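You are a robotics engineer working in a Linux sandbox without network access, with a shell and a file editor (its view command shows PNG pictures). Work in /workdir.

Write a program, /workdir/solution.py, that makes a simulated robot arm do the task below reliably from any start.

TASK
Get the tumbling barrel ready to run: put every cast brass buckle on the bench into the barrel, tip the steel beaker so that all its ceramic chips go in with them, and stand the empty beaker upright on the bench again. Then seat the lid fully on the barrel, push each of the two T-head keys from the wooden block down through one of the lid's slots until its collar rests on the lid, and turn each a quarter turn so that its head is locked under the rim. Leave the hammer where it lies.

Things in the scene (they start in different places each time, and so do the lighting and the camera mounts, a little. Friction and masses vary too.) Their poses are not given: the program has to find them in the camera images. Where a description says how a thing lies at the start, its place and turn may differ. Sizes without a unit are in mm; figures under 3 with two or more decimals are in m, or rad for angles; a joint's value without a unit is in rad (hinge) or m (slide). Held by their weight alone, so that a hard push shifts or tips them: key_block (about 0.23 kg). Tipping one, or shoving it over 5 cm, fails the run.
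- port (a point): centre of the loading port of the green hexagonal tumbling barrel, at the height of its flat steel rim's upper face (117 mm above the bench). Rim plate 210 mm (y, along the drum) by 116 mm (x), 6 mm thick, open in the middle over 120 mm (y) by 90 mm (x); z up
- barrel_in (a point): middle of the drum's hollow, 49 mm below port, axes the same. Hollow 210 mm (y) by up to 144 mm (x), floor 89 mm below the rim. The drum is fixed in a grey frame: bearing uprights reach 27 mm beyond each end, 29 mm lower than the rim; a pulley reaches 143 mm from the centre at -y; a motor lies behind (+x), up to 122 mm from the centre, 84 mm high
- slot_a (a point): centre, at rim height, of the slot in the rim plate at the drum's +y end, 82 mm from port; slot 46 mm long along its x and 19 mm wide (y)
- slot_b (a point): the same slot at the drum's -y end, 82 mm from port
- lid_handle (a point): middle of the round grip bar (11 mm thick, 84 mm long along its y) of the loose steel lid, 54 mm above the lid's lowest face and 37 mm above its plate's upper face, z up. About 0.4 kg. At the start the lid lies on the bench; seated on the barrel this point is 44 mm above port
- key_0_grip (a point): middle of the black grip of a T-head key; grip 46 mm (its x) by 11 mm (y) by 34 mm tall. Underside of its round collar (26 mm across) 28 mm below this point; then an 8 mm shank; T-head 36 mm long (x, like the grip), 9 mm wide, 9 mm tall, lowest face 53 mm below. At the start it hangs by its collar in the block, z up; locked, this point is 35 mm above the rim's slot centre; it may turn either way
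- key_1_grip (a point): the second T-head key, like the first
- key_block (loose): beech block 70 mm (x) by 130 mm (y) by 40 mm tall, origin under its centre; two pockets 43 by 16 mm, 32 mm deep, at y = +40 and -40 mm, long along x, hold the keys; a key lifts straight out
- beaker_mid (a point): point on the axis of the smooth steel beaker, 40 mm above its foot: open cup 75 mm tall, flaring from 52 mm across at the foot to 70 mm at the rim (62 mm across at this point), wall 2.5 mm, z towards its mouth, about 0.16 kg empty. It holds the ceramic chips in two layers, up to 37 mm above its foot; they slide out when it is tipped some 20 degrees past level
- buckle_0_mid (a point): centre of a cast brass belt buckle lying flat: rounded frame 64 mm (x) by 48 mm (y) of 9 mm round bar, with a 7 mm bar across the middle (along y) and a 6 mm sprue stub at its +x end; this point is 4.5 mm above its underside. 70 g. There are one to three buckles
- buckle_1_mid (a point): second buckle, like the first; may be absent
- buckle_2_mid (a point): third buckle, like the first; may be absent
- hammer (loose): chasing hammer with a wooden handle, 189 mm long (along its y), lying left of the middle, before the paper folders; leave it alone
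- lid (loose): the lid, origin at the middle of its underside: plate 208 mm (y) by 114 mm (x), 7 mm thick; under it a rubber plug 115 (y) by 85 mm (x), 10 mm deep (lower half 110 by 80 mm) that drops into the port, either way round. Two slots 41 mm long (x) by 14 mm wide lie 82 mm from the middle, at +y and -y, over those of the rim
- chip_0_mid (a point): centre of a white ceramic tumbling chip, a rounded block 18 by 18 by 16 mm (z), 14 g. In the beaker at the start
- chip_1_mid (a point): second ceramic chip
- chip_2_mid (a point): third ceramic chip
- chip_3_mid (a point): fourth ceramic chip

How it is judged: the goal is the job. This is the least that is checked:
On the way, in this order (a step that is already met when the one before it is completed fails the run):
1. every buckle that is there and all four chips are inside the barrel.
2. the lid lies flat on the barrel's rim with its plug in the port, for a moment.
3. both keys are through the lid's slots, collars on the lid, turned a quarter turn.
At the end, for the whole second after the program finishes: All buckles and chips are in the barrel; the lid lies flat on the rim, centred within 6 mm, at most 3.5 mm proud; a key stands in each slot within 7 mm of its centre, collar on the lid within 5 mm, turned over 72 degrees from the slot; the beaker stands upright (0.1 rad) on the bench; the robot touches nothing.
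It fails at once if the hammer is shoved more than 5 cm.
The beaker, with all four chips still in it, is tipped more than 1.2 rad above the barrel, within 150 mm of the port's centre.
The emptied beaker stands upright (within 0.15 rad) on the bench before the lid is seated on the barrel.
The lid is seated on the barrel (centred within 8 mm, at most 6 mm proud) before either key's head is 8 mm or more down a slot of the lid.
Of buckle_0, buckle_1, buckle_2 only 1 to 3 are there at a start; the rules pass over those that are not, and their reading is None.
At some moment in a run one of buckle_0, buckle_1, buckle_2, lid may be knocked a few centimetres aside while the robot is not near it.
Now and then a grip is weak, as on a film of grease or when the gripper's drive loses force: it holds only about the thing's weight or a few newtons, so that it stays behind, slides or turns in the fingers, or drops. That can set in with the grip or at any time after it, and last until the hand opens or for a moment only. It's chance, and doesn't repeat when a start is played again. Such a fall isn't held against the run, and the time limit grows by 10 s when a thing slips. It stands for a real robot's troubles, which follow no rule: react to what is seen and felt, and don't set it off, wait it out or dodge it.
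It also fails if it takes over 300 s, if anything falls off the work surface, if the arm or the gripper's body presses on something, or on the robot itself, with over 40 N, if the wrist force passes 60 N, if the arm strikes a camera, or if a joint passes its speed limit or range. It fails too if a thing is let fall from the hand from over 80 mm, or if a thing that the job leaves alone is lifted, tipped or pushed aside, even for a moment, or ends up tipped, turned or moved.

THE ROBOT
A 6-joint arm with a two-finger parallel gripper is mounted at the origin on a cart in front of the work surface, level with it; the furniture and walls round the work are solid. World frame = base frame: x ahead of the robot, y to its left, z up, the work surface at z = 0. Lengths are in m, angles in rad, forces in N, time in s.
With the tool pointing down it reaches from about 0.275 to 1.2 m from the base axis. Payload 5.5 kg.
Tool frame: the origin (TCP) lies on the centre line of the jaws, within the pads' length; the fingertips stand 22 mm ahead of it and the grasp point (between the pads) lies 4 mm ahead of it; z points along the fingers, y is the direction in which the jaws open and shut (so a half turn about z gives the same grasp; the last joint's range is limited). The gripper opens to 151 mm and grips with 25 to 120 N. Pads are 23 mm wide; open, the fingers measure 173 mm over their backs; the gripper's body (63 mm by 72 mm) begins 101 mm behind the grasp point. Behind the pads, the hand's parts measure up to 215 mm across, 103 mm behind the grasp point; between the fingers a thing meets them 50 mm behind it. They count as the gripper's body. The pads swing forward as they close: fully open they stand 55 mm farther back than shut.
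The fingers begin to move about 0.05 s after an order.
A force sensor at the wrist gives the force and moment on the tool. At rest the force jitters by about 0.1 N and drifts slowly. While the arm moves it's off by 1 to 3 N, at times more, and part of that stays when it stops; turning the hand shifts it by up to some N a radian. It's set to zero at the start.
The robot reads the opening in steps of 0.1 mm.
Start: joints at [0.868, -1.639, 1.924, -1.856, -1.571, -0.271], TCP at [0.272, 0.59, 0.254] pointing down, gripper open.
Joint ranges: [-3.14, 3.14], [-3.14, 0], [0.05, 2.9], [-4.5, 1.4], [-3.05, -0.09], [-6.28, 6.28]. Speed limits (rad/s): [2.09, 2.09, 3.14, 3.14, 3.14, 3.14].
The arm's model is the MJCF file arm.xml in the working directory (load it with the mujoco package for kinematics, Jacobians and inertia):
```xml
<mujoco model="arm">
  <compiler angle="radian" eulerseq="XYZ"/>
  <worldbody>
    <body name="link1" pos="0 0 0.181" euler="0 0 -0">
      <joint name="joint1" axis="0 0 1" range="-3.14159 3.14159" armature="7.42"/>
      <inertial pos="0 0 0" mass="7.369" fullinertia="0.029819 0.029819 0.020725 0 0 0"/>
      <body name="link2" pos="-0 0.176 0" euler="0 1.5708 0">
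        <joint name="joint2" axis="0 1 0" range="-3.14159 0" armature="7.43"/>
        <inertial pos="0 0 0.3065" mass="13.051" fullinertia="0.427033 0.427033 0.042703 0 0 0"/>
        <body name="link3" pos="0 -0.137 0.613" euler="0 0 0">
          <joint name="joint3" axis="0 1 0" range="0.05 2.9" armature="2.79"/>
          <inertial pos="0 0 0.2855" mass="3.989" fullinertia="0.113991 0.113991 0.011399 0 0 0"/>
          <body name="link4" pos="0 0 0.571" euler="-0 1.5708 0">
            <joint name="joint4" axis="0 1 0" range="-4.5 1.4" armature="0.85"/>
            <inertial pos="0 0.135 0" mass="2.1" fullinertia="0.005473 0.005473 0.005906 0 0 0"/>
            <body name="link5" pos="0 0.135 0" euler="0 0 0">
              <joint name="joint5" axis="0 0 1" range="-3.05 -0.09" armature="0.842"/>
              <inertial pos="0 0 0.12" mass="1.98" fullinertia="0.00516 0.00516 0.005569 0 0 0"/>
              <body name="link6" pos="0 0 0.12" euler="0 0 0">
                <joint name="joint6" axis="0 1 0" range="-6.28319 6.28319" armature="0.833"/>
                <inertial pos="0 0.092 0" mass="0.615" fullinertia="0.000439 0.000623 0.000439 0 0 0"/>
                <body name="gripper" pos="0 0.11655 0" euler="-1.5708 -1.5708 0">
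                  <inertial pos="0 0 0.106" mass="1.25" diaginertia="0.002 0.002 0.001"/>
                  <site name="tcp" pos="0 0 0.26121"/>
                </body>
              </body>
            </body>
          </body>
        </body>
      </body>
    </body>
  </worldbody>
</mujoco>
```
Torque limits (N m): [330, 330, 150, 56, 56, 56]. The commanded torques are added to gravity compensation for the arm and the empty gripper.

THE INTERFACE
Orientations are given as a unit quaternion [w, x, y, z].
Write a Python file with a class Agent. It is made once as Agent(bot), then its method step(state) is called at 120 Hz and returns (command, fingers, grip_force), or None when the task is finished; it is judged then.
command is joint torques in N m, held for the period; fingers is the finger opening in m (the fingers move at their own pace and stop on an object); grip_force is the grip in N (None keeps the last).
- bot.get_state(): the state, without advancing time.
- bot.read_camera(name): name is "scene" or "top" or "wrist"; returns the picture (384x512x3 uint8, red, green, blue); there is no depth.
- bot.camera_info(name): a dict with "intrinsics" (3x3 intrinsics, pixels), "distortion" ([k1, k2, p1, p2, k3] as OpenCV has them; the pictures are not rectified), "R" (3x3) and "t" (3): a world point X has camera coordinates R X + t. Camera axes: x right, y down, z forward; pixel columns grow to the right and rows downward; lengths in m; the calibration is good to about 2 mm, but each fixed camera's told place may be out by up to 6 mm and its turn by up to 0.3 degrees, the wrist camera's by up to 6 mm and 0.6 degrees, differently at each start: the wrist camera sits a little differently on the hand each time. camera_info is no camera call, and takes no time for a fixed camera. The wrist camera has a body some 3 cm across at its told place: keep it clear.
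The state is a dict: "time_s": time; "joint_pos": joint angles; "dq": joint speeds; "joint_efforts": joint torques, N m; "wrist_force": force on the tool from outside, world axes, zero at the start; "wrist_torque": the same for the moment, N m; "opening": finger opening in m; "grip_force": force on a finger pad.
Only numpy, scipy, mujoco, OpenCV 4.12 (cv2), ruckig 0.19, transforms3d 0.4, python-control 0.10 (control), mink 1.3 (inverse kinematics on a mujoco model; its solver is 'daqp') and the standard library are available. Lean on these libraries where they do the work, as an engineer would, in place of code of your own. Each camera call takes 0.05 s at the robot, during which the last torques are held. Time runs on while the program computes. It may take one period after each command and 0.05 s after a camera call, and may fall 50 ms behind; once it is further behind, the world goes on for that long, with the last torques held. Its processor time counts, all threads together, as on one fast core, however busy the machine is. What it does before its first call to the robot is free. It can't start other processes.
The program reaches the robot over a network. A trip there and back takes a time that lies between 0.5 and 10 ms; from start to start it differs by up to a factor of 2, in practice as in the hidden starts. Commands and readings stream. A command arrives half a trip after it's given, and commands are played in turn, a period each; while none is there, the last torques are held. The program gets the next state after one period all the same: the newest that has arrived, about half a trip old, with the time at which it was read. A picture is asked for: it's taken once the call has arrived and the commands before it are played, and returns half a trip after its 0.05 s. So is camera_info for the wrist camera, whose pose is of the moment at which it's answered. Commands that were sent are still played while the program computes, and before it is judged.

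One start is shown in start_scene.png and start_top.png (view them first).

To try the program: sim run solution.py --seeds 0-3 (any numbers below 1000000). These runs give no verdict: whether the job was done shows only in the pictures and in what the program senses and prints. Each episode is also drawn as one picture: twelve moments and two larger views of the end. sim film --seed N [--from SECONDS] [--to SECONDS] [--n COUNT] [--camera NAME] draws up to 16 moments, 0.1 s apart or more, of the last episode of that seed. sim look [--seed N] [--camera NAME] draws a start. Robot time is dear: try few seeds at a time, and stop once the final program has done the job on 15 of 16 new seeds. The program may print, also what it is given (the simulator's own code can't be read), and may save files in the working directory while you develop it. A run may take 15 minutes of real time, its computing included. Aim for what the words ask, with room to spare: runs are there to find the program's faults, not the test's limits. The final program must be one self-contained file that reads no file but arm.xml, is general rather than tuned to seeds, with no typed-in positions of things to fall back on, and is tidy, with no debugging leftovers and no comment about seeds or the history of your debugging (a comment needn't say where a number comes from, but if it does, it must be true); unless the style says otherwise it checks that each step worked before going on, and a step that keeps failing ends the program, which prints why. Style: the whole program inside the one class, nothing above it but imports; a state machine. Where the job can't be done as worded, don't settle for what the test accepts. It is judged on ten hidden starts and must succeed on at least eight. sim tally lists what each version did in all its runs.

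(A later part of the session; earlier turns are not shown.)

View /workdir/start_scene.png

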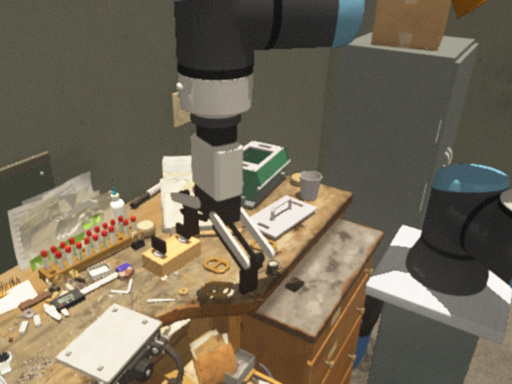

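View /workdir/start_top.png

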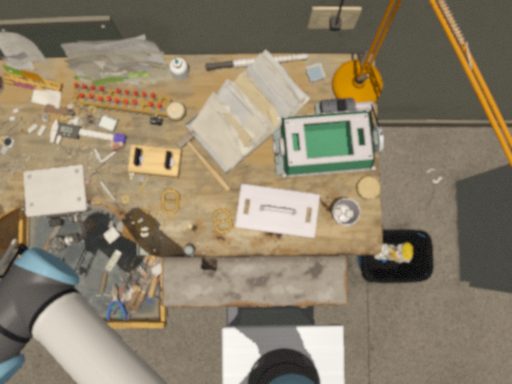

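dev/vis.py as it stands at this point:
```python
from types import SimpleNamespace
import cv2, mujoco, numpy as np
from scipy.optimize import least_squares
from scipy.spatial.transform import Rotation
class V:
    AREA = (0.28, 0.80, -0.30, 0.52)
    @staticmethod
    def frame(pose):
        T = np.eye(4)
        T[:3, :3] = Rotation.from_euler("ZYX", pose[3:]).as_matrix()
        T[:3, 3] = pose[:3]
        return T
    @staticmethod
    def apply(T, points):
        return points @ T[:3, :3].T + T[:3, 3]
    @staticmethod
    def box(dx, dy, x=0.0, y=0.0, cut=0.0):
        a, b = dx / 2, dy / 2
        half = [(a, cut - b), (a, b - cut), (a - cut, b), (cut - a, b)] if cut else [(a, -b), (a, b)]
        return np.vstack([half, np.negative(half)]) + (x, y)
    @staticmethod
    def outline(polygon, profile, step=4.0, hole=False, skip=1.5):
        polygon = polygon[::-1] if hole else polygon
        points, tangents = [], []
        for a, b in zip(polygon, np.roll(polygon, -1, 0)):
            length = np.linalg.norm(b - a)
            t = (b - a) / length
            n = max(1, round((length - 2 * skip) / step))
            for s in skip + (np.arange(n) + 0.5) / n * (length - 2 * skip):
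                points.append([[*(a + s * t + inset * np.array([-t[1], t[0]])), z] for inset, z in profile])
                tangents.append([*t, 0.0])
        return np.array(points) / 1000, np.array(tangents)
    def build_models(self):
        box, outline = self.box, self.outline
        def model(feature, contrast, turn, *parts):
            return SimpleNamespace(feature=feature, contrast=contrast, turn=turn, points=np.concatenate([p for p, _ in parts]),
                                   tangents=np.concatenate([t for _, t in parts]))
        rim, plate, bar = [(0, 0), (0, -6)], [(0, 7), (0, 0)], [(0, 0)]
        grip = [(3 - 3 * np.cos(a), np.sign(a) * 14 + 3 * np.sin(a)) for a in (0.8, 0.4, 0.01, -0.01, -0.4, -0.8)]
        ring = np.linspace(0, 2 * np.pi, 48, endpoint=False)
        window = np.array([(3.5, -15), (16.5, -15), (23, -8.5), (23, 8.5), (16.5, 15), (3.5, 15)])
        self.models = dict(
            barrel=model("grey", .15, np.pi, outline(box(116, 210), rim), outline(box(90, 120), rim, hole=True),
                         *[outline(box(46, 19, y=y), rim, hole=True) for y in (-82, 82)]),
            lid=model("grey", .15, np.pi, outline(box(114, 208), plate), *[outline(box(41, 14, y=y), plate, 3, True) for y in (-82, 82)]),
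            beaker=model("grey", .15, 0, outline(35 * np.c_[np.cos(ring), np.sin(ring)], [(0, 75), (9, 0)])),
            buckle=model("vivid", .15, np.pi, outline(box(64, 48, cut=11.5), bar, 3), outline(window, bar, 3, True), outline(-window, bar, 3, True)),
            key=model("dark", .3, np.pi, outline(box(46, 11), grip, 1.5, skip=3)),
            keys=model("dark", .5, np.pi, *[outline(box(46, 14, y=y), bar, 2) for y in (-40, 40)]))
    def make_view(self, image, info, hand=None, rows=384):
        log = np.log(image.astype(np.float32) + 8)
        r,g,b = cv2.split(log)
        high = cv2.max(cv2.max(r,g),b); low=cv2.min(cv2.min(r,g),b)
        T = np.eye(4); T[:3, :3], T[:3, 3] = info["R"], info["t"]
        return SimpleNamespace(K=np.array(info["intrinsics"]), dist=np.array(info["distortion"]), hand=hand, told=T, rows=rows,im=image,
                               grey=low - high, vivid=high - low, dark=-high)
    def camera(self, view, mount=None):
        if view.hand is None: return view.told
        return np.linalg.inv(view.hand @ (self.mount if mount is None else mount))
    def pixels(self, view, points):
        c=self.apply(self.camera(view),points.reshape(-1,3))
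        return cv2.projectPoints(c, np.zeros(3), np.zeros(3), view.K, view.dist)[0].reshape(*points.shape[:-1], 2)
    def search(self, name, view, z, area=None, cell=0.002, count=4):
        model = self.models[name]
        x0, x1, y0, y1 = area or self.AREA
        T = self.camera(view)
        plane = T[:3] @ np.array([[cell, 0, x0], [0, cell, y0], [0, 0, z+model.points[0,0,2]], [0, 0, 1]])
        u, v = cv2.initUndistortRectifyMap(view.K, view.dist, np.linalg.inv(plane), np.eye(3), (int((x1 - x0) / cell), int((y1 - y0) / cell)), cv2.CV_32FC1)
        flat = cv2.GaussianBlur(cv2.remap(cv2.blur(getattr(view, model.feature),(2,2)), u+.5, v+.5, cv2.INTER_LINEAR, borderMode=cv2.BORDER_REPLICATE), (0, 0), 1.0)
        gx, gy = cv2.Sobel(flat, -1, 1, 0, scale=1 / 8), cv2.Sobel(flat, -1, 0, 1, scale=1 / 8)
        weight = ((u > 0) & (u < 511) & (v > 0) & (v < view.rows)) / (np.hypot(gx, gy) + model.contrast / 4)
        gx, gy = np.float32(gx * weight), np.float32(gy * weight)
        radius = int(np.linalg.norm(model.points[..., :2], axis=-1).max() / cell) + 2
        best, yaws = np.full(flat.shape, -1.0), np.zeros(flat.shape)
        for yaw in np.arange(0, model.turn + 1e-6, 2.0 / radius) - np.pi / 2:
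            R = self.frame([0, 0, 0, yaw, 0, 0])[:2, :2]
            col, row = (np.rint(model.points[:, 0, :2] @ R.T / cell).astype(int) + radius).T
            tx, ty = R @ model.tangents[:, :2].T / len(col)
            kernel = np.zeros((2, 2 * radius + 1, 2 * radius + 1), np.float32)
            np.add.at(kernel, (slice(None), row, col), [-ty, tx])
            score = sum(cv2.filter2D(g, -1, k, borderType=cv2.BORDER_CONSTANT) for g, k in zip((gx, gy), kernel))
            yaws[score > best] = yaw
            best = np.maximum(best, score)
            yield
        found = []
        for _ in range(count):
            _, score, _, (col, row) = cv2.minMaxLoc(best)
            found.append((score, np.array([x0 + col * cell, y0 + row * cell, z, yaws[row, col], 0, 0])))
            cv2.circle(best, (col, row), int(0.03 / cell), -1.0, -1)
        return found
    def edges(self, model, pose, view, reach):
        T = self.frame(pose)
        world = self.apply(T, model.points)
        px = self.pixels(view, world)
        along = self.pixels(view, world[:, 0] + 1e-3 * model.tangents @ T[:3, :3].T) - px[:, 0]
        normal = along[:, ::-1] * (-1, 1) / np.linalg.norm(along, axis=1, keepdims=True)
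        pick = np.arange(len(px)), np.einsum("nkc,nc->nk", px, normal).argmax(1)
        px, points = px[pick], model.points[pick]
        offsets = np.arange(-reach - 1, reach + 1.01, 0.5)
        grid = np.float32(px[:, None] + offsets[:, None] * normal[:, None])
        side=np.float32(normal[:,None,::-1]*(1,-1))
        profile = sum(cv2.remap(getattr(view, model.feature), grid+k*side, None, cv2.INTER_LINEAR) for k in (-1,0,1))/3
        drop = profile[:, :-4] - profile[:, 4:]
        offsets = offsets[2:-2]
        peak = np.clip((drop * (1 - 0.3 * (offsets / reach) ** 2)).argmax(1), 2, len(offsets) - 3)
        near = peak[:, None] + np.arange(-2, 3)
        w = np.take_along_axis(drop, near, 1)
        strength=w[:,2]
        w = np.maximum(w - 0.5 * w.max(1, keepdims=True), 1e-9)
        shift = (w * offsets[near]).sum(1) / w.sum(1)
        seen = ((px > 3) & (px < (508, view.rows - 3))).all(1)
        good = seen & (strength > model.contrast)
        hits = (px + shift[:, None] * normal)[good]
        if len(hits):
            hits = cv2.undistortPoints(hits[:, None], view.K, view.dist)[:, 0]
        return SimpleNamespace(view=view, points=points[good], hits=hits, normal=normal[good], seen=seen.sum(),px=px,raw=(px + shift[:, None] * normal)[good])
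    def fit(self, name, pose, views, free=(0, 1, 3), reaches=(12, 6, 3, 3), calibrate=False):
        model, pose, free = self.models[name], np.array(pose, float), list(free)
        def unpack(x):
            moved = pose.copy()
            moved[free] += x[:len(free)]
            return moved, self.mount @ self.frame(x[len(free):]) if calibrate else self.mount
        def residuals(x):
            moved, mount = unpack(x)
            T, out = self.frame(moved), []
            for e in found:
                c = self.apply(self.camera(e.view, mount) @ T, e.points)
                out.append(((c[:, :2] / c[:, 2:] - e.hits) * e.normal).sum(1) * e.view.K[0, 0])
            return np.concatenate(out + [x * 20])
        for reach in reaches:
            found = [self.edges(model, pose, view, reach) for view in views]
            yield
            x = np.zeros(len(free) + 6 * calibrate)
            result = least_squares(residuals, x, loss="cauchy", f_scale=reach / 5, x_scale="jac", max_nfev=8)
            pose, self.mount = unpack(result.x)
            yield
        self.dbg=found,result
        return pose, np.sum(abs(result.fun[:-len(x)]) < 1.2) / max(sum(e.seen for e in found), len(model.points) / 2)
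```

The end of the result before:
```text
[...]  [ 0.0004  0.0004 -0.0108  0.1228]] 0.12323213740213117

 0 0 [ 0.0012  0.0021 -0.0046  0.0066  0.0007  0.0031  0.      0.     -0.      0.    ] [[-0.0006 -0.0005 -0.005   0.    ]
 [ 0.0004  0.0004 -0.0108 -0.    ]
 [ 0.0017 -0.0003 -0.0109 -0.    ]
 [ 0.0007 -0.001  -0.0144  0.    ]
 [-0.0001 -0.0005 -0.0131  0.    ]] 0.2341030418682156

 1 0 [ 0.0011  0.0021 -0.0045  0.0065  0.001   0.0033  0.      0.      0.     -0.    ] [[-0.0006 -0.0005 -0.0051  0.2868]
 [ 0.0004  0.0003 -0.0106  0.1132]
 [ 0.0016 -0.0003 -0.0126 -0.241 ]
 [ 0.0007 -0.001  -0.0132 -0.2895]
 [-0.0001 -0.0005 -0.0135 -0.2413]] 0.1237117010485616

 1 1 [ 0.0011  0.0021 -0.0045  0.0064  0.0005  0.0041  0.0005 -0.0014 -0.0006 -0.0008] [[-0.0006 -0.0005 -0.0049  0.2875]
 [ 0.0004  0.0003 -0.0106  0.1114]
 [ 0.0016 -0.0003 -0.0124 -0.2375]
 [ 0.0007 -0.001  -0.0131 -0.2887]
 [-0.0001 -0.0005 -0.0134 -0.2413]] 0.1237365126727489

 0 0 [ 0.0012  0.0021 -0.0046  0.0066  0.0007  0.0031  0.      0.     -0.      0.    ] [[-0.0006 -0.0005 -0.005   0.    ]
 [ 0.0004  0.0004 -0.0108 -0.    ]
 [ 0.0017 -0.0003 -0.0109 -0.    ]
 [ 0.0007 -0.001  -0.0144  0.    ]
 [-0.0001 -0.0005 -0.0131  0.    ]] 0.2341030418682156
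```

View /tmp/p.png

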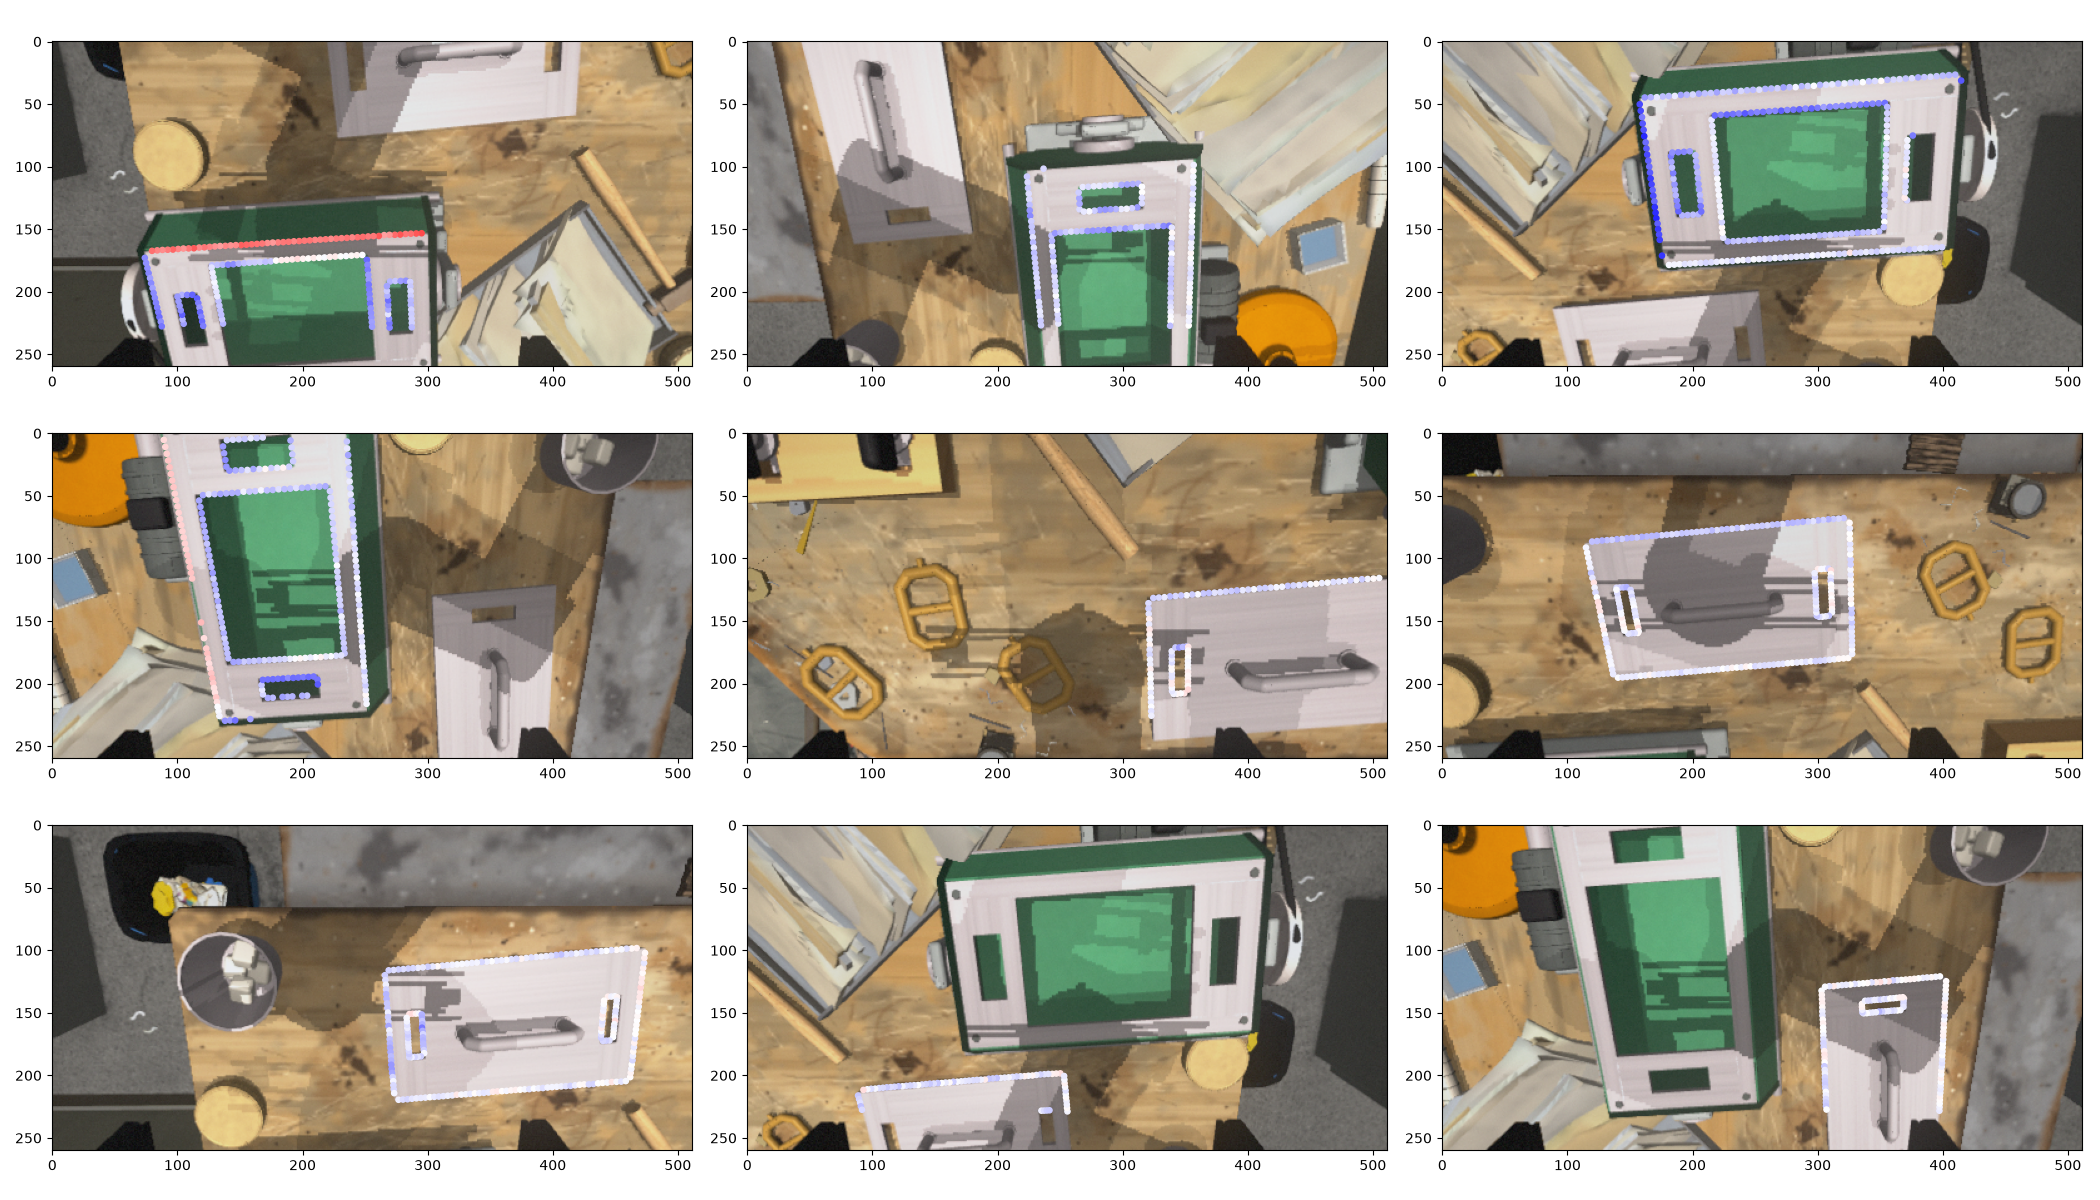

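```bash
cd /workdir; cat > solution.py <<'E'
from collections import Counter, deque
from types import SimpleNamespace

import cv2
import mujoco
import numpy as np
import ruckig
from scipy.interpolate import CubicSpline
from scipy.optimize import least_squares
from scipy.spatial.transform import Rotation


class Agent:
    """Loads a tumbling barrel, seats its lid and locks it with two keys.

    A state machine: each state is a generator that yields once a control period
    and returns the next state. Things are found by fitting their outlines to the
    pictures. A thing's pose is (x, y, z, yaw, pitch, roll). The hand's pose is
    (x, y, z, yaw, tilt, spin): yaw points from the tool axis to the wrist camera,
    tilt leans the hand away from that side, and spin turns it about its own axis.
    """

    class Stop(Exception):
        """The job cannot go on."""

    PERIOD = 1 / 120
    WORK_AREA = (0.28, 0.82, -0.30, 0.52)   # x and y limits of the searches
    TRAVEL_Z = 0.22                         # the empty hand clears everything from here up
    RIM_Z = 0.117
    OPEN = 0.151
    TIP = 0.022                             # fingertips ahead of the TCP, fingers shut
    PAD = 0.004                             # grasp point ahead of the TCP, fingers shut
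    BEAKER_GRIP_Z = 0.040
    BEAKER_TILT = np.radians(48)
    POUR_TILT = np.radians(78)
    KEY_GRIP_UP = 0.003                     # grasp point above the middle of a key's grip

    # ------------------------------------------------------------------ set-up and control

    def __init__(self, bot):
        cv2.setNumThreads(1)
        self.arm = mujoco.MjModel.from_xml_path("arm.xml")
        self.arm.opt.gravity[:] = 0
        self.data = mujoco.MjData(self.arm)
        self.shapes = self.build_shapes()
        self.tries = Counter()
        self.forces = deque(maxlen=24)
        self.integral = np.zeros(6)
        self.fingers, self.grip = self.OPEN, 40.0
        self.barrel = self.lid = self.beaker = self.buckle = self.key = None
        self.buckles, self.keys, self.loaded, self.locked = [], [], 0, 0
        self.held_width = None

        self.bot = bot
        self.state = bot.get_state()
        self.q = np.array(self.state["joint_pos"])
        self.dq, self.ddq = np.zeros(6), np.zeros(6)
        hand = self.forward(self.q)
        self.pose = np.r_[hand[:3, 3], self.heading(hand), 0, 0]
        self.mount = np.linalg.inv(self.extrinsics(bot.camera_info("wrist")) @ hand)
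        self.machine = self.run()

    def step(self, state):
        self.state = state
        self.forces.append(np.array(state["wrist_force"]))
        try:
            next(self.machine)
        except StopIteration:
            return None
        return self.torques(), self.fingers, self.grip

    def run(self):
        state = self.survey
        try:
            while state is not None:
                state = yield from state()
            print("done: barrel loaded, lid seated, both keys locked")
        except self.Stop as reason:
            print(f"stopped in {state.__name__}: {reason}")

    def retry(self, state, why, limit=4):
        """Counts a failure and returns the state to go on with, unless it keeps happening."""
        self.tries[why] += 1
        if self.tries[why] > limit:
            raise self.Stop(f"{why} ({self.tries[why]} times)")
        print(f"{self.state['time_s']:.1f} s: {why}; going to {state.__name__}")
        return state

    def torques(self):
        """Computed-torque tracking, with a bounded integral for friction and the load."""
        omega, limit = 22.0, np.array([6, 9, 7, 3, 3, 1.5])
        self.data.qpos[:], self.data.qvel[:] = self.state["joint_pos"], self.dq
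        mujoco.mj_forward(self.arm, self.data)
        mass = np.zeros((6, 6))
        mujoco.mj_fullM(self.arm, self.data, mass)
        spring = omega ** 2 * (self.q - self.state["joint_pos"])
        damper = 1.7 * omega * (self.dq - self.state["dq"])
        self.integral = np.clip(self.integral + 5 * self.PERIOD * mass @ spring, -limit, limit)
        return mass @ (self.ddq + spring + damper) + self.data.qfrc_bias + self.integral

    # ------------------------------------------------------------------ geometry

    @staticmethod
    def frame(pose):
        matrix = np.eye(4)
        matrix[:3, :3] = Rotation.from_euler("ZYX", pose[3:]).as_matrix()
        matrix[:3, 3] = pose[:3]
        return matrix

    @staticmethod
    def hand_frame(pose):
        matrix = np.eye(4)
        matrix[:3, :3] = Rotation.from_euler("ZYZ", pose[3:]).as_matrix() * (1, -1, -1)
        matrix[:3, 3] = pose[:3]
        return matrix

    @staticmethod
    def extrinsics(info):
        matrix = np.eye(4)
        matrix[:3, :3], matrix[:3, 3] = info["R"], info["t"]
        return matrix

    @staticmethod
    def apply(matrix, points):
        return np.asarray(points) @ matrix[:3, :3].T + matrix[:3, 3]

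    @staticmethod
    def heading(matrix):
        return np.arctan2(matrix[1, 0], matrix[0, 0])

    @staticmethod
    def nearest(angle, to, period=np.pi):
        """The angle, shifted by whole periods to lie nearest to another."""
        return angle + period * np.round((to - angle) / period)

    @staticmethod
    def setback(opening):
        """How far the pads have swung back, on links 80 mm long, at an opening."""
        return 0.08 - np.sqrt(0.08 ** 2 - (opening / 2) ** 2)

    def shifted(self, pose, x=0.0, y=0.0, z=0.0):
        """A thing's pose, moved along its own axes."""
        return np.r_[self.apply(self.frame(pose), (x, y, z)), pose[3:]]

    def local(self, pose, points):
        return self.apply(np.linalg.inv(self.frame(pose)), points)

    def forward(self, q):
        self.data.qpos[:] = q
        mujoco.mj_kinematics(self.arm, self.data)
        matrix = np.eye(4)
        matrix[:3, :3], matrix[:3, 3] = self.data.site_xmat[0].reshape(3, 3), self.data.site_xpos[0]
        return matrix

    def inverse(self, pose, q):
        goal, jacobian = self.hand_frame(pose), np.zeros((6, 6))
        for _ in range(30):
            hand = self.forward(q)
            turn = Rotation.from_matrix(goal[:3, :3] @ hand[:3, :3].T).as_rotvec()
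            error = np.r_[goal[:3, 3] - hand[:3, 3], turn]
            if abs(error).max() < 1e-7:
                if np.all((q > self.arm.jnt_range[:, 0] + 0.03) & (q < self.arm.jnt_range[:, 1] - 0.03)):
                    return q
                break
            mujoco.mj_comPos(self.arm, self.data)
            mujoco.mj_jacSite(self.arm, self.data, jacobian[:3], jacobian[3:], 0)
            change = np.linalg.solve(jacobian, error)
            q = q + change / max(1.0, abs(change).max() / 0.3)
        raise self.Stop(f"the pose {np.round(pose, 3)} is out of reach")

    def hand_points(self, opening):
        """Points on the outside of the fingers and the gripper's body, in the tool frame."""
        back, half = self.setback(opening), opening / 2
        sections = np.array([(0.012, half + 0.011, self.TIP - back), (0.012, half + 0.022, -0.020 - back),
                             (0.024, half + 0.034, -0.030 - back), (0.032, 0.042, -0.100), (0.036, 0.042, -0.200)])
        sections = np.concatenate([np.linspace(a, b, 5) for a, b in zip(sections, sections[1:])])
        return np.concatenate([sections * (x, y, 1) for x in (-1, 1) for y in (-1, -0.5, 0, 0.5, 1)])

    # ------------------------------------------------------------------ motion

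    def wait(self, seconds):
        end = self.state["time_s"] + seconds
        while self.state["time_s"] < end:
            yield

    def force(self, samples=3):
        return np.mean(list(self.forces)[-samples:], axis=0)

    def lost(self):
        """Whether the fingers have closed past the thing that they held."""
        return self.held_width is not None and self.state["opening"] < 0.6 * self.held_width

    def follow(self, poses, speed=0.4, turn_speed=1.6, guard=None):
        """Moves the hand through evenly spaced poses. False if a force over the guard stopped it."""
        knots, joints = np.linspace(0, 1, len(poses)), [self.q]
        for pose in poses[1:]:
            joints.append(self.inverse(pose, joints[-1]))
        joint_path, hand_path = CubicSpline(knots, joints), CubicSpline(knots, poses)
        length = max(np.linalg.norm(hand_path(knots, 1)[:, :3], axis=1).max(), 1e-4)
        sweep = max(abs(joint_path(knots, 1)).max(), 1e-4)
        limits, timing = ruckig.InputParameter(1), ruckig.Trajectory(1)
        acceleration = min(1.2 / length, 4.0 / sweep)
        limits.target_position = [1.0]
        limits.max_velocity = [min(speed / length, turn_speed / sweep)]
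        limits.max_acceleration, limits.max_jerk = [acceleration], [10 * acceleration]
        ruckig.Ruckig(1).calculate(limits, timing)
        yield
        start, rest, free = self.state["time_s"], self.force(12), True
        while free and self.state["time_s"] - start < timing.duration:
            (s,), (ds,), (dds,) = timing.at_time(self.state["time_s"] - start)
            self.pose, self.q, self.dq = hand_path(s), joint_path(s), joint_path(s, 1) * ds
            self.ddq = joint_path(s, 1) * dds + joint_path(s, 2) * ds ** 2
            yield
            free = guard is None or np.linalg.norm(self.force() - rest) < guard
        if free:
            self.pose, self.q = np.array(poses[-1]), joints[-1]
        else:
            self.pose[:3] = self.forward(self.state["joint_pos"])[:3, 3]
            self.q = self.inverse(self.pose, self.q)
        self.dq, self.ddq = np.zeros(6), np.zeros(6)
        return free

    def move(self, goal, **limits):
        return self.follow(np.linspace(self.pose, goal, 15), **limits)

    def move_z(self, z, **limits):
        return self.move(np.r_[self.pose[:2], z, self.pose[3:]], **limits)

    def travel(self, goal):
        """Takes the empty hand to a pose, passing over the barrel only at the travel height."""
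        line = np.linspace(self.pose[:3], goal[:3], 20)
        near_barrel = (abs(self.local(self.barrel, line)[:, :2]) < (0.19, 0.24)).all(1).any()
        floor = self.TRAVEL_Z if near_barrel else 0.12
        if self.pose[2] < floor - 0.005:
            yield from self.move_z(floor)
        yield from self.move(np.r_[goal[:2], max(goal[2], floor), goal[3:]])
        if goal[2] < floor:
            yield from self.move(goal)

    def touch(self, lowest, guard=5.0, speed=0.02):
        """Lowers the hand slowly. True if it met something before the lowest height."""
        yield from self.wait(0.2)
        return not (yield from self.move_z(lowest, speed=speed, guard=guard))

    def open_to(self, opening):
        self.fingers, self.held_width = opening, None
        end = self.state["time_s"] + 1.5
        while abs(self.state["opening"] - opening) > 0.001 and self.state["time_s"] < end:
            yield

    def close_on(self, width, force, tolerance=0.003):
        """Shuts the fingers. True if they stopped on something of the given width."""
        self.fingers, self.grip = 0.0, force
        yield from self.wait(0.45 + max(self.state["opening"] - width, 0) / 0.15)
        self.held_width = self.state["opening"]
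        return abs(self.held_width - width) < tolerance

    def carry(self, *poses, speed=0.3):
        """Moves a held thing from pose to pose. False as soon as it is missed."""
        for pose in poses:
            yield from self.move(pose, speed=speed)
            if self.lost():
                return False
        return True

    # ------------------------------------------------------------------ shapes of the things

    @staticmethod
    def rectangle(dx, dy, y=0.0, cut=0.0):
        a, b = dx / 2, dy / 2
        half = [(a, cut - b), (a, b - cut), (a - cut, b), (cut - a, b)] if cut else [(a, -b), (a, b)]
        return np.vstack([half, np.negative(half)]) + (0, y)

    @staticmethod
    def outline(polygon, profile, step=4.0, hole=False, margin=1.5):
        """Samples a polygon (mm), material on the left. Each sample has a point for each
        (inset, height) of the side's profile; a camera sees the outermost as the edge."""
        polygon = polygon[::-1] if hole else polygon
        points, tangents = [], []
        for a, b in zip(polygon, np.roll(polygon, -1, axis=0)):
            span = np.linalg.norm(b - a) - 2 * margin
            along = (b - a) / np.linalg.norm(b - a)
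            inward = np.array([-along[1], along[0]])
            count = max(1, round(span / step))
            for s in margin + (np.arange(count) + 0.5) / count * span:
                points.append([[*(a + s * along + inset * inward), z] for inset, z in profile])
                tangents.append([*along, 0.0])
        return np.array(points) / 1000, np.array(tangents)

    def build_shapes(self):
        def shape(feature, contrast, turn, *parts):
            points, tangents = map(np.concatenate, zip(*parts))
            return SimpleNamespace(feature=feature, contrast=contrast, turn=turn, points=points, tangents=tangents)

        box, outline = self.rectangle, self.outline
        rim, plate, thin = [(0, 0), (0, -6)], [(0, 7), (0, 0)], [(0, 0)]
        rounded = [(3 - 3 * np.cos(a), 14 * np.sign(a) + 3 * np.sin(a)) for a in (0.8, 0.4, 0.01, -0.01, -0.4, -0.8)]
        ring = np.linspace(0, 2 * np.pi, 48, endpoint=False)
        window = np.array([(3.5, -15), (16.5, -15), (23, -8.5), (23, 8.5), (16.5, 15), (3.5, 15)])
        lid_slots = [outline(box(41, 14, y), plate, 2, hole=True) for y in (-82, 82)]
        return dict(
            barrel=shape("grey", 0.15, np.pi, outline(box(116, 210), thin * 2), outline(box(90, 120), rim, hole=True),
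                         *[outline(box(46, 19, y), rim, hole=True) for y in (-82, 82)]),
            lid=shape("grey", 0.15, np.pi, outline(box(114, 208), plate), *lid_slots),
            lid_slots=shape("grey", 0.10, np.pi, *lid_slots),
            beaker=shape("grey", 0.15, 0, outline(35 * np.c_[np.cos(ring), np.sin(ring)], [(0, 75), (9, 0)])),
            buckle=shape("vivid", 0.15, np.pi, outline(box(64, 48, cut=11.5), thin, 3),
                         outline(window, thin, 3, hole=True), outline(-window, thin, 3, hole=True)),
            key=shape("dark", 0.3, np.pi, outline(box(46, 11), rounded, 1.5, margin=3)),
            key_pair=shape("dark", 0.5, np.pi, *[outline(box(46, 14, y), thin, 2) for y in (-40, 40)]))

    # ------------------------------------------------------------------ vision

    def picture(self, name):
        """A view: the camera, and the picture as features that shadows hardly change."""
        yield from self.wait(0.2)
        on_hand = name == "wrist"
        hand = self.forward(self.state["joint_pos"]) if on_hand else None
        image, info = self.bot.read_camera(name), self.bot.camera_info(name)
        channels = cv2.split(np.log(image.astype(np.float32) + 8))
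        high, low = np.max(channels, axis=0), np.min(channels, axis=0)
        view = SimpleNamespace(image=image, hand=hand, told=self.extrinsics(info), matrix=np.array(info["intrinsics"]),
                               distortion=np.array(info["distortion"]), rows=len(image),
                               grey=low - high, vivid=high - low, dark=-high)
        if on_hand:
            fingertip = self.apply(hand, (0.014, 0, self.TIP - self.setback(self.state["opening"])))
            view.rows = self.pixels(view, fingertip)[1] - 2
        yield from self.wait(0.1)
        return view

    def look(self, point, yaw, distance=0.32, aside=0.0):
        """A wrist view of a point, from above and with the fingers out of the way."""
        self.fingers, self.held_width = self.OPEN, None
        pose = np.array([0, 0, 0, yaw, 0, 0.0])
        camera = self.hand_frame(pose) @ self.mount
        ray = camera[:3, :3] @ (aside, -0.22, 1.0)
        pose[:3] = point[:3] + ray * distance / ray[2] - camera[:3, 3]
        yield from self.travel(pose)
        yield from self.open_to(self.OPEN)
        return (yield from self.picture("wrist"))

    def camera(self, view, mount=None):
        """The transform from the world to a view's camera."""
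        if view.hand is None:
            return view.told
        return np.linalg.inv(view.hand @ (self.mount if mount is None else mount))

    def pixels(self, view, points):
        seen = self.apply(self.camera(view), points.reshape(-1, 3))
        flat = cv2.projectPoints(seen, np.zeros(3), np.zeros(3), view.matrix, view.distortion)[0]
        return flat.reshape(*points.shape[:-1], 2)

    def search(self, name, view, z, area=None, count=3, least=0.35):
        """Poses at which a level shape at height z best matches the edges in a view."""
        shape, cell = self.shapes[name], 0.002
        x0, x1, y0, y1 = area or self.WORK_AREA
        plane = self.camera(view)[:3] @ [[cell, 0, x0], [0, cell, y0], [0, 0, z + shape.points[0, 0, 2]], [0, 0, 1]]
        u, v = cv2.initUndistortRectifyMap(view.matrix, view.distortion, np.linalg.inv(plane), np.eye(3),
                                           (int((x1 - x0) / cell), int((y1 - y0) / cell)), cv2.CV_32FC1)
        feature = cv2.GaussianBlur(getattr(view, shape.feature), (3, 3), 0.6)
        flat = cv2.GaussianBlur(cv2.remap(feature, u, v, cv2.INTER_LINEAR, borderMode=cv2.BORDER_REPLICATE), (0, 0), 1)
        slopes = np.array([cv2.Sobel(flat, -1, 1, 0), cv2.Sobel(flat, -1, 0, 1)]) / 8
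        seen = (u > 0) & (u < feature.shape[1] - 1) & (v > 0) & (v < view.rows)
        slopes *= seen / (np.hypot(*slopes) + shape.contrast / 4)
        radius = int(np.linalg.norm(shape.points[..., :2], axis=-1).max() / cell) + 2
        best, yaws = np.full(flat.shape, -1.0), np.zeros(flat.shape)
        for yaw in np.arange(0, shape.turn + 1e-6, 2 / radius) - shape.turn / 2:
            turn = self.frame([0, 0, 0, yaw, 0, 0])[:2, :2]
            column, row = (np.rint(shape.points[:, 0, :2] @ turn.T / cell).astype(int) + radius).T
            tx, ty = turn @ shape.tangents[:, :2].T / len(row)
            kernels = np.zeros((2, 2 * radius + 1, 2 * radius + 1), np.float32)
            np.add.at(kernels, (slice(None), row, column), [-ty, tx])
            score = sum(cv2.filter2D(s, -1, k, borderType=cv2.BORDER_CONSTANT) for s, k in zip(slopes, kernels))
            yaws[score > best] = yaw
            best = np.maximum(best, score)
            yield from self.wait(0.015)
        poses = []
        for _ in range(count):
            _, score, _, (column, row) = cv2.minMaxLoc(best)
            if score > least:
                poses.append(np.array([x0 + column * cell, y0 + row * cell, z, yaws[row, column], 0, 0]))
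            cv2.circle(best, (column, row), 15, -1.0, -1)
        return poses

    def edges(self, shape, pose, view, reach):
        """Finds the picture's edges within a reach (pixels) of a shape's outline."""
        place = self.frame(pose)
        world = self.apply(place, shape.points)
        pixels = self.pixels(view, world)
        along = self.pixels(view, world[:, 0] + 1e-3 * shape.tangents @ place[:3, :3].T) - pixels[:, 0]
        along /= np.linalg.norm(along, axis=1, keepdims=True)
        normals = along[:, ::-1] * (-1, 1)
        outermost = np.arange(len(pixels)), np.einsum("nkc,nc->nk", pixels, normals).argmax(1)
        pixels, points = pixels[outermost], shape.points[outermost]
        offsets = np.arange(-reach - 1, reach + 1.1, 0.5)
        grid = pixels[:, None] + offsets[:, None] * normals[:, None]
        feature = getattr(view, shape.feature)
        profile = np.mean([cv2.remap(feature, np.float32(grid + k * along[:, None]), None, cv2.INTER_LINEAR)
                           for k in (-1, 0, 1)], axis=0)
        drop, offsets = profile[:, :-4] - profile[:, 4:], offsets[2:-2]
        peak = np.clip((drop * (1 - 0.3 * (offsets / reach) ** 2)).argmax(1), 2, len(offsets) - 3)
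        window = peak[:, None] + np.arange(-2, 3)
        drop = np.take_along_axis(drop, window, axis=1)
        weights = np.maximum(drop - 0.5 * drop.max(1, keepdims=True), 1e-9)
        hits = pixels + np.average(offsets[window], axis=1, weights=weights)[:, None] * normals
        hits = cv2.undistortPoints(hits[:, None], view.matrix, view.distortion)[:, 0]
        seen = ((pixels > 3) & (pixels < (feature.shape[1] - 4, view.rows - 3))).all(1)
        good = seen & (drop[:, 2] > shape.contrast)
        return SimpleNamespace(view=view, points=points[good], hits=hits[good], normals=normals[good], seen=seen.sum())

    def fit(self, name, pose, views, free=(0, 1, 3), reaches=(16, 8, 4, 3), calibrate=False):
        """Refines the free parts of a pose, and on request the wrist camera's mount.
        Returns the pose and the share of the outline that the pictures bear out."""
        shape, pose, free = self.shapes[name], np.array(pose, float), list(free)

        def unpack(change):
            moved = pose.copy()
            moved[free] += change[:len(free)]
            return moved, self.mount @ self.frame(change[len(free):]) if calibrate else self.mount

        def misses(change):
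            moved, mount = unpack(change)
            place, parts = self.frame(moved), []
            for e in found:
                seen = self.apply(self.camera(e.view, mount) @ place, e.points)
                parts.append(((seen[:, :2] / seen[:, 2:] - e.hits) * e.normals).sum(1) * e.view.matrix[0, 0])
            return np.concatenate(parts + [5 * change])

        for reach in reaches:
            found = [self.edges(shape, pose, view, reach) for view in views]
            yield
            result = least_squares(misses, np.zeros(len(free) + 6 * calibrate), loss="cauchy", f_scale=reach / 5,
                                   x_scale="jac", max_nfev=10)
            pose, self.mount = unpack(result.x)
            yield from self.wait(0.02)
        inliers = np.sum(abs(result.fun[:-len(result.x)]) < 1.2)
        return pose, inliers / max(sum(e.seen for e in found), len(shape.points) / 2)

    def around(self, pose, radius):
        return pose[0] - radius, pose[0] + radius, pose[1] - radius, pose[1] + radius

    def find(self, name, view, z, area=None, free=(0, 1, 3), count=2, support=0.6):
        """All poses of a shape at height z that a wrist view bears out, the best first."""
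        found = []
        for guess in (yield from self.search(name, view, z, area, count)):
            pose, share = yield from self.fit(name, guess, [view], free, reaches=(6, 4, 3))
            if share > support:
                found.append(pose)
        return found

    # ------------------------------------------------------------------ states: finding things

    def survey(self):
        """Finds the barrel, the lid, the beaker and the keys roughly, from the top camera."""
        view, found = (yield from self.picture("top")), []
        for name, z in (("barrel", self.RIM_Z), ("lid", 0.010), ("beaker", 0.0), ("key_pair", 0.068)):
            poses = yield from self.search(name, view, z, count=1)
            if not poses:
                return self.retry(self.survey, f"no {name} in the top view")
            found.append(poses[0])
        self.barrel, self.lid, self.beaker, pair = found
        self.keys = [self.shifted(pair, y=y) for y in (-0.04, 0.04)]
        return self.calibrate

    def calibrate(self):
        """Fits the barrel's pose and the wrist camera's mount to views from several sides."""
        views = []
        for yaw, distance, aside in ((0, 0.33, -0.25), (0, 0.33, 0.25), (np.pi / 2, 0.42, 0.3),
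                                     (np.pi, 0.33, 0.25), (np.pi, 0.33, -0.25)):
            views.append((yield from self.look(self.barrel, yaw, distance, aside)))
        rough = yield from self.find("barrel", views[-1], self.RIM_Z, self.around(self.barrel, 0.16), count=1,
                                     support=0.2)
        if not rough:
            return self.retry(self.calibrate, "the barrel is not where the top view showed it", 1)
        self.barrel, share = yield from self.fit("barrel", rough[0], views, reaches=(18, 12, 8, 4, 3, 3), calibrate=True)
        if share < 0.6:
            return self.retry(self.calibrate, "the views of the barrel disagree", 1)
        return self.find_buckles

    def lane(self, y, z, yaw):
        """A hand pose over the clear strip of bench before the barrel."""
        return np.array([self.barrel[0] - 0.175, y, z, yaw, 0, 0])

    def in_barrel(self, pose):
        return (abs(self.local(self.barrel, pose[:3])[:2]) < (0.075, 0.105)).all() and pose[2] < self.RIM_Z - 0.02

    # ------------------------------------------------------------------ states: buckles

    def find_buckles(self):
        """Scans the bench; the job moves on only when a scan shows no buckle."""
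        self.buckles = []
        x0, x1, y0, y1 = self.WORK_AREA
        for share in (0.35, 0.7):
            view = yield from self.look(np.array([x0 + 0.45 * (x1 - x0), y0 + share * (y1 - y0), 0]), np.pi, 0.56)
            for pose in (yield from self.find("buckle", view, 0.0045, count=5)):
                known = any(np.linalg.norm(pose[:2] - other[:2]) < 0.02 for other in self.buckles)
                if not known and not self.in_barrel(pose):
                    self.buckles.append(pose)
        if self.buckles:
            return self.grasp_buckle
        return self.grasp_beaker if self.loaded else self.retry(self.find_buckles, "no buckle found", 1)

    def grasp_buckle(self):
        """Takes a buckle by its middle bar, which needs no room beside it."""
        guess = self.buckles.pop(0)
        view = yield from self.look(guess, np.pi)
        found = yield from self.find("buckle", view, guess[2], self.around(guess, 0.07), count=1)
        if not found:
            return self.retry(self.find_buckles, "a buckle is no longer where it was seen")
        buckle = found[0]
        yaw = self.nearest(buckle[3] + np.pi / 2, np.pi)
        bench = buckle[2] - 0.0045 + self.TIP
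        self.fingers = 0.013
        yield from self.move([*buckle[:2], bench + 0.05, yaw, 0, 0])
        yield from self.open_to(0.013)
        yield from self.move_z(bench + 0.014, speed=0.15)
        yield from self.touch(bench - 0.002)
        reached = self.pose[2] < bench + 0.002
        yield from self.move_z(self.pose[2] + 0.0007)
        if reached and (yield from self.close_on(0.007, 60)):
            return self.load_buckle
        yield from self.open_to(0.013)
        yield from self.move_z(bench + 0.08, speed=0.15)
        return self.retry(self.find_buckles, "missed a buckle")

    def load_buckle(self):
        """Lowers the buckle through the port and lets it go near the drum's floor."""
        yaw, high = self.barrel[3] + np.pi, self.RIM_Z + 0.075
        spot = self.shifted(self.barrel, y=(-0.02, 0.02, 0.0)[self.loaded % 3])
        held = yield from self.carry(np.r_[self.pose[:2], 0.12, self.pose[3:]],
                                     self.lane(self.barrel[1] + 0.12, high, yaw), [*spot[:2], high, yaw, 0, 0])
        if held:
            yield from self.move_z(self.RIM_Z - 0.045 + self.TIP, speed=0.08, guard=10)
            inside = self.pose[2] - self.TIP < self.RIM_Z - 0.012
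            held = inside and not self.lost()
        yield from self.open_to(0.014)
        yield from self.wait(0.3)
        yield from self.move_z(max(high, self.pose[2]), speed=0.2)
        self.loaded += 1
        if not held:
            return self.retry(self.find_buckles, "a buckle did not reach the drum in the hand")
        return self.grasp_buckle if self.buckles else self.find_buckles

    # ------------------------------------------------------------------ states: beaker

    def beaker_grasp(self, yaw):
        pose = np.array([*self.beaker[:2], self.beaker[2] + self.BEAKER_GRIP_Z, yaw, -self.BEAKER_TILT, 0])
        return self.along_tool(pose, self.setback(0.065) - self.PAD)

    def along_tool(self, pose, distance):
        return np.r_[self.apply(self.hand_frame(pose), (0, 0, distance)), pose[3:]]

    def clearance(self, pose, opening):
        """The least gap between the hand and the barrel or the lid, or the wrist and the arm's base."""
        points = self.apply(self.hand_frame(pose), self.hand_points(opening))
        boxes = ((self.barrel, (0, 0, -0.06), (0.082, 0.143, 0.06)), (self.lid, (0, 0, 0), (0.057, 0.104, 0.007)),
                 (self.lid, (0, 0, 0.025), (0.006, 0.048, 0.025)))
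        gaps = [np.linalg.norm(np.maximum(abs(self.local(thing, points) - centre) - half, 0), axis=1).min()
                for thing, centre, half in boxes]
        self.forward(self.inverse(pose, self.q))
        return min(*gaps, np.linalg.norm(self.data.body("link4").xpos[:2]) - 0.185)

    def grasp_beaker(self):
        """Takes the beaker by its sides, the hand leaning towards the middle of the bench."""
        view = yield from self.look(self.lid, -np.pi / 2, 0.45)
        lids = yield from self.find("lid", view, 0.010, self.around(self.lid, 0.2), count=1, support=0.5)
        self.lid = lids[0] if lids else self.lid
        view = yield from self.look(self.beaker + (0, 0, 0.04, 0, 0, 0), -np.pi / 2, 0.38)
        found = yield from self.find("beaker", view, 0.0, self.around(self.beaker, 0.1), (0, 1), support=0.45)
        if not found:
            return self.retry(self.grasp_beaker, "no upright beaker found", 1)
        self.beaker = found[0]
        options = []
        for swing in np.radians(np.arange(-25, 21, 5)):
            pose = self.beaker_grasp(swing - np.pi / 2)
            try:
                options.append((min(self.clearance(pose, 0.084), 0.025) - 0.01 * abs(swing), pose))
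            except self.Stop:
                continue
            yield
        if not options:
            raise self.Stop("the beaker is out of reach")
        self.beaker_pose = grasp = max(options, key=lambda option: option[0])[1]
        ready = self.along_tool(grasp, -0.075)
        self.fingers = 0.084
        yield from self.move(np.r_[ready[:2], self.TRAVEL_Z, ready[3:]])
        yield from self.move(ready, speed=0.25)
        reached = yield from self.move(grasp, speed=0.06, guard=8)
        if reached and (yield from self.close_on(0.065, 45, 0.005)):
            return self.pour
        yield from self.leave_beaker()
        return self.retry(self.grasp_beaker, "missed the beaker")

    def leave_beaker(self):
        yield from self.open_to(0.084)
        yield from self.move(self.along_tool(self.pose, -0.075), speed=0.12)
        yield from self.move_z(self.TRAVEL_Z)

    def pour_path(self, beaker_in_hand):
        """Hand poses that tip the beaker by spinning the hand, its mouth just over the port."""
        ring = np.linspace(0, 2 * np.pi, 24, endpoint=False)
        walls = np.concatenate([np.c_[r * np.cos(ring), r * np.sin(ring), np.full(24, z)]
                                for r, z in ((0.026, 0.0), (0.035, 0.075))])
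        points = np.vstack([self.apply(beaker_in_hand, walls), self.hand_points(0.065)])
        mouth = self.apply(beaker_in_hand, (0, 0, 0.075))
        poses = []
        for s in np.linspace(0, 1, 25):
            tilt = self.BEAKER_TILT + s * (self.POUR_TILT - self.BEAKER_TILT)
            pose = np.array([0, 0, 0, -np.pi / 2, -tilt, s * np.pi])
            hand = self.hand_frame(pose)
            pose[:2] = self.barrel[:2] - self.apply(hand, mouth)[:2]
            pose[2] = self.RIM_Z + 0.012 - self.apply(hand, points)[:, 2].min()
            poses.append(pose)
        return np.array(poses)

    def pour(self):
        """Tips the chips into the port."""
        grasp = self.beaker_pose
        path = self.pour_path(np.linalg.inv(self.hand_frame(grasp)) @ self.frame(self.beaker))
        above = np.r_[grasp[:2], path[0, 2] + 0.015, grasp[3:]]
        yield from self.picture("wrist")
        held = yield from self.carry(above, path[0], speed=0.2)
        yield from self.picture("wrist")
        if not held:
            raise self.Stop("dropped the beaker")
        yield from self.follow(path, turn_speed=0.8)
        yield from self.wait(0.8)
        yield from self.picture("wrist")
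        yield from self.follow(path[::-1])
        yield from self.picture("wrist")
        yield from self.carry(above)
        return self.stand_beaker

    def stand_beaker(self):
        yield from self.move_z(self.beaker_pose[2] + 0.025, speed=0.2)
        yield from self.touch(self.beaker_pose[2] - 0.01, guard=4)
        yield from self.leave_beaker()
        view = yield from self.look(self.beaker + (0, 0, 0.04, 0, 0, 0), -np.pi / 2, 0.38)
        found = yield from self.find("beaker", view, 0.0, self.around(self.beaker, 0.1), (0, 1), support=0.45)
        if not found:
            raise self.Stop("the beaker is not standing")
        yield from self.look(self.barrel, 0.0)
        return self.grasp_lid

    # ------------------------------------------------------------------ states: lid

    def grasp_lid(self):
        view = yield from self.look(self.lid, np.pi, 0.42)
        found = yield from self.find("lid", view, self.lid[2], self.around(self.lid, 0.2), count=1, support=0.5)
        if not found:
            return self.retry(self.grasp_lid, "the lid was not found", 1)
        self.lid = found[0]
        handle = self.shifted(self.lid, z=0.044)
        grasp = np.array([*handle[:2], handle[2] + self.PAD - 0.003, self.nearest(handle[3], 0) + np.pi / 2, 0, 0])
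        self.fingers = 0.035
        yield from self.travel(grasp + (0, 0, 0.05, 0, 0, 0))
        yield from self.open_to(0.035)
        reached = yield from self.move(grasp, speed=0.08, guard=8)
        if reached and (yield from self.close_on(0.011, 90)):
            return self.seat_lid
        yield from self.open_to(0.035)
        yield from self.move_z(self.TRAVEL_Z)
        return self.retry(self.grasp_lid, "missed the lid's handle")

    def seat_lid(self):
        seat = np.array([*self.barrel[:2], self.RIM_Z + 0.044 + self.PAD - 0.003, self.barrel[3] + np.pi / 2, 0, 0])
        above = seat + (0, 0, 0.045, 0, 0, 0)
        clear = np.r_[self.pose[:2], 0.15, self.pose[3:]]
        held = yield from self.carry(clear, self.lane(self.pose[1], above[2], seat[3]), above, speed=0.25)
        if not held:
            raise self.Stop("dropped the lid")
        yield from self.touch(seat[2] - 0.004, guard=9, speed=0.025)
        print("lid contact", self.pose[2] - seat[2])
        yield from self.open_to(0.035)
        yield from self.move_z(self.TRAVEL_Z + 0.01)
        return self.check_lid

    def check_lid(self):
        views = []
        for aside in (0.2, -0.2):
            views.append((yield from self.look(self.barrel, np.pi, 0.33, aside)))
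        self.lid, share = yield from self.fit("lid_slots", self.barrel, views, (0, 1, 2, 3), (8, 4, 3))
        offset = self.local(self.barrel, self.lid[:3])
        print("lid", offset, self.lid[3] - self.barrel[3], share)
        if share < 0.5 or abs(offset).max() > 0.004:
            raise self.Stop("lid not seated")
        return self.grasp_key

    # ------------------------------------------------------------------ states: keys

    def slot(self):
        """The slot to fill next, the one farther from the keys first."""
        return self.shifted(np.r_[self.lid[:2], self.barrel[2], self.lid[3], 0, 0], y=(-0.082, 0.082)[self.locked])

    def grasp_key(self):
        guess = self.keys[self.locked]
        view = yield from self.look(guess, np.pi, 0.27)
        found = yield from self.find("key", view, guess[2], self.around(guess, 0.045), count=1)
        if not found:
            return self.retry(self.grasp_key, "the key was not found", 1)
        self.key = key = found[0]
        grasp = np.array([*key[:2], key[2] + self.PAD + self.KEY_GRIP_UP, self.nearest(key[3], np.pi), 0, 0])
        self.fingers = 0.026
        yield from self.move(grasp + (0, 0, 0.045, 0, 0, 0))
        yield from self.open_to(0.026)
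        reached = yield from self.move(grasp, speed=0.08, guard=6)
        if reached and (yield from self.close_on(0.011, 70)):
            return self.insert_key
        yield from self.open_to(0.026)
        yield from self.move_z(grasp[2] + 0.05)
        return self.retry(self.grasp_key, "missed a key")

    def insert_key(self):
        slot = self.slot()
        seat = np.array([*slot[:2], self.RIM_Z + 0.035 + self.PAD + self.KEY_GRIP_UP, slot[3] + np.pi, 0, 0])
        low, high = self.pose[2] + 0.045, seat[2] + 0.05
        yield from self.picture("wrist")
        held = yield from self.carry(np.r_[self.pose[:2], low, self.pose[3:]], self.lane(self.pose[1], low, seat[3]),
                                     self.lane(self.barrel[1] + 0.12, low, seat[3]), self.lane(slot[1], high, seat[3]))
        yield from self.picture("wrist")
        held = yield from self.carry(np.r_[seat[:2], high, seat[3:]])
        if not held:
            raise self.Stop("dropped the key")
        yield from self.touch(seat[2] - 0.004, speed=0.025)
        print("key contact", self.pose[2] - seat[2])
        if self.pose[2] - seat[2] > 0.015:
            raise self.Stop("key not in")
        return self.turn_key

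    def turn_key(self):
        yield from self.move_z(self.pose[2] + 0.0007)
        yield from self.move(self.pose - (0, 0, 0, np.pi / 2, 0, 0), turn_speed=1.0, guard=15)
        yield from self.open_to(0.026)
        yield from self.move_z(self.TRAVEL_Z + 0.01, speed=0.15)
        return self.check_key

    def check_key(self):
        goal = self.shifted(self.slot(), z=0.035)
        view = yield from self.look(goal, np.pi / 2, 0.29)
        found = yield from self.find("key", view, goal[2], self.around(goal, 0.045), count=1)
        print("key", [k - goal for k in found])
        self.locked += 1
        return self.grasp_key if self.locked < 2 else None
E
cat > dev/wrap.py <<'E'

import pickle as _pk, time as _tm
_Base = Agent
class Agent(_Base):
    def __init__(s, bot):
        np.set_printoptions(precision=4, suppress=True, linewidth=160)
        s._log=[]; s._views=[]; s._ev=[]; s._name=''
        super().__init__(bot)
        s._m0=s.mount.copy()
        s._id='%s_%04d'%(_tm.strftime('%H%M%S'),int(abs(s.q[1])*1e6)%10000)
    def run(s):
        state=s.first() if hasattr(s,'first') else s.survey
        try:
            while state is not None:
                s._name=state.__name__; s._ev.append((s.state['time_s'],s._name))
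                state=yield from state()
                if hasattr(s,'redirect'): state=s.redirect(state)
            print('DONE')
        except s.Stop as r:
            print('STOPPED in',s._name,r)
        except Exception:
            import traceback; print(traceback.format_exc())
        yield from s.wait(0.1)
        im=[s.bot.read_camera(n) for n in ('top','scene','wrist')]
        print('id',s._id,' '.join('%s@%.0f'%(n,t) for t,n in s._ev))
        _pk.dump(dict(log=np.array(s._log),views=s._views,ev=s._ev,mount=s.mount,m0=s._m0,barrel=s.barrel,end=im),open('data/r_%s.pkl'%s._id,'wb'))
    def picture(s,name):
        v=yield from super().picture(name)
        s._views.append(dict(t=s.state['time_s'],st=s._name,image=v.image,hand=v.hand,told=v.told,matrix=v.matrix,distortion=v.distortion,rows=v.rows))
        return v
    def fit(s,name,*a,**k):
        r=yield from super().fit(name,*a,**k)
        if VERBOSE: print('   %.1f fit %s %s %.2f'%(s.state['time_s'],name,r[0],r[1]))
        return r
    def step(s,st):
        s._log.append(np.r_[st['time_s'],st['opening'],st['grip_force'],s.fingers,s.grip,st['wrist_force'],st['wrist_torque'],s.pose,s.q-st['joint_pos'],st['joint_pos']])
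        return super().step(st)
VERBOSE=True
E
cat > dev/go.sh <<'E'
#!/bin/bash
# usage: go.sh seeds [extra.py]
cd /workdir; f=dev/run_$$.py; cat solution.py dev/wrap.py $2 > $f; sim run $f --seeds $1; rm $f
E
chmod +x dev/go.sh; time dev/go.sh 4
```

```text
seed 4: stopped at 11.47 s: the arm or the gripper's body pressed on something with over 40 N (arm wrist2 on bench_lamp_upper_arm c1) (11.47 s)
  peaks (forces smoothed over 0.04 s; joint_speed as a share of its limit): {'wrist_N': 3.78, 'joint_speed': 0.5}
seed 4 drawn, picture: /workdir/pics/film_3_4.png
1 run

real	0m20.330s
user	0m0.026s
sys	0m0.006s
```

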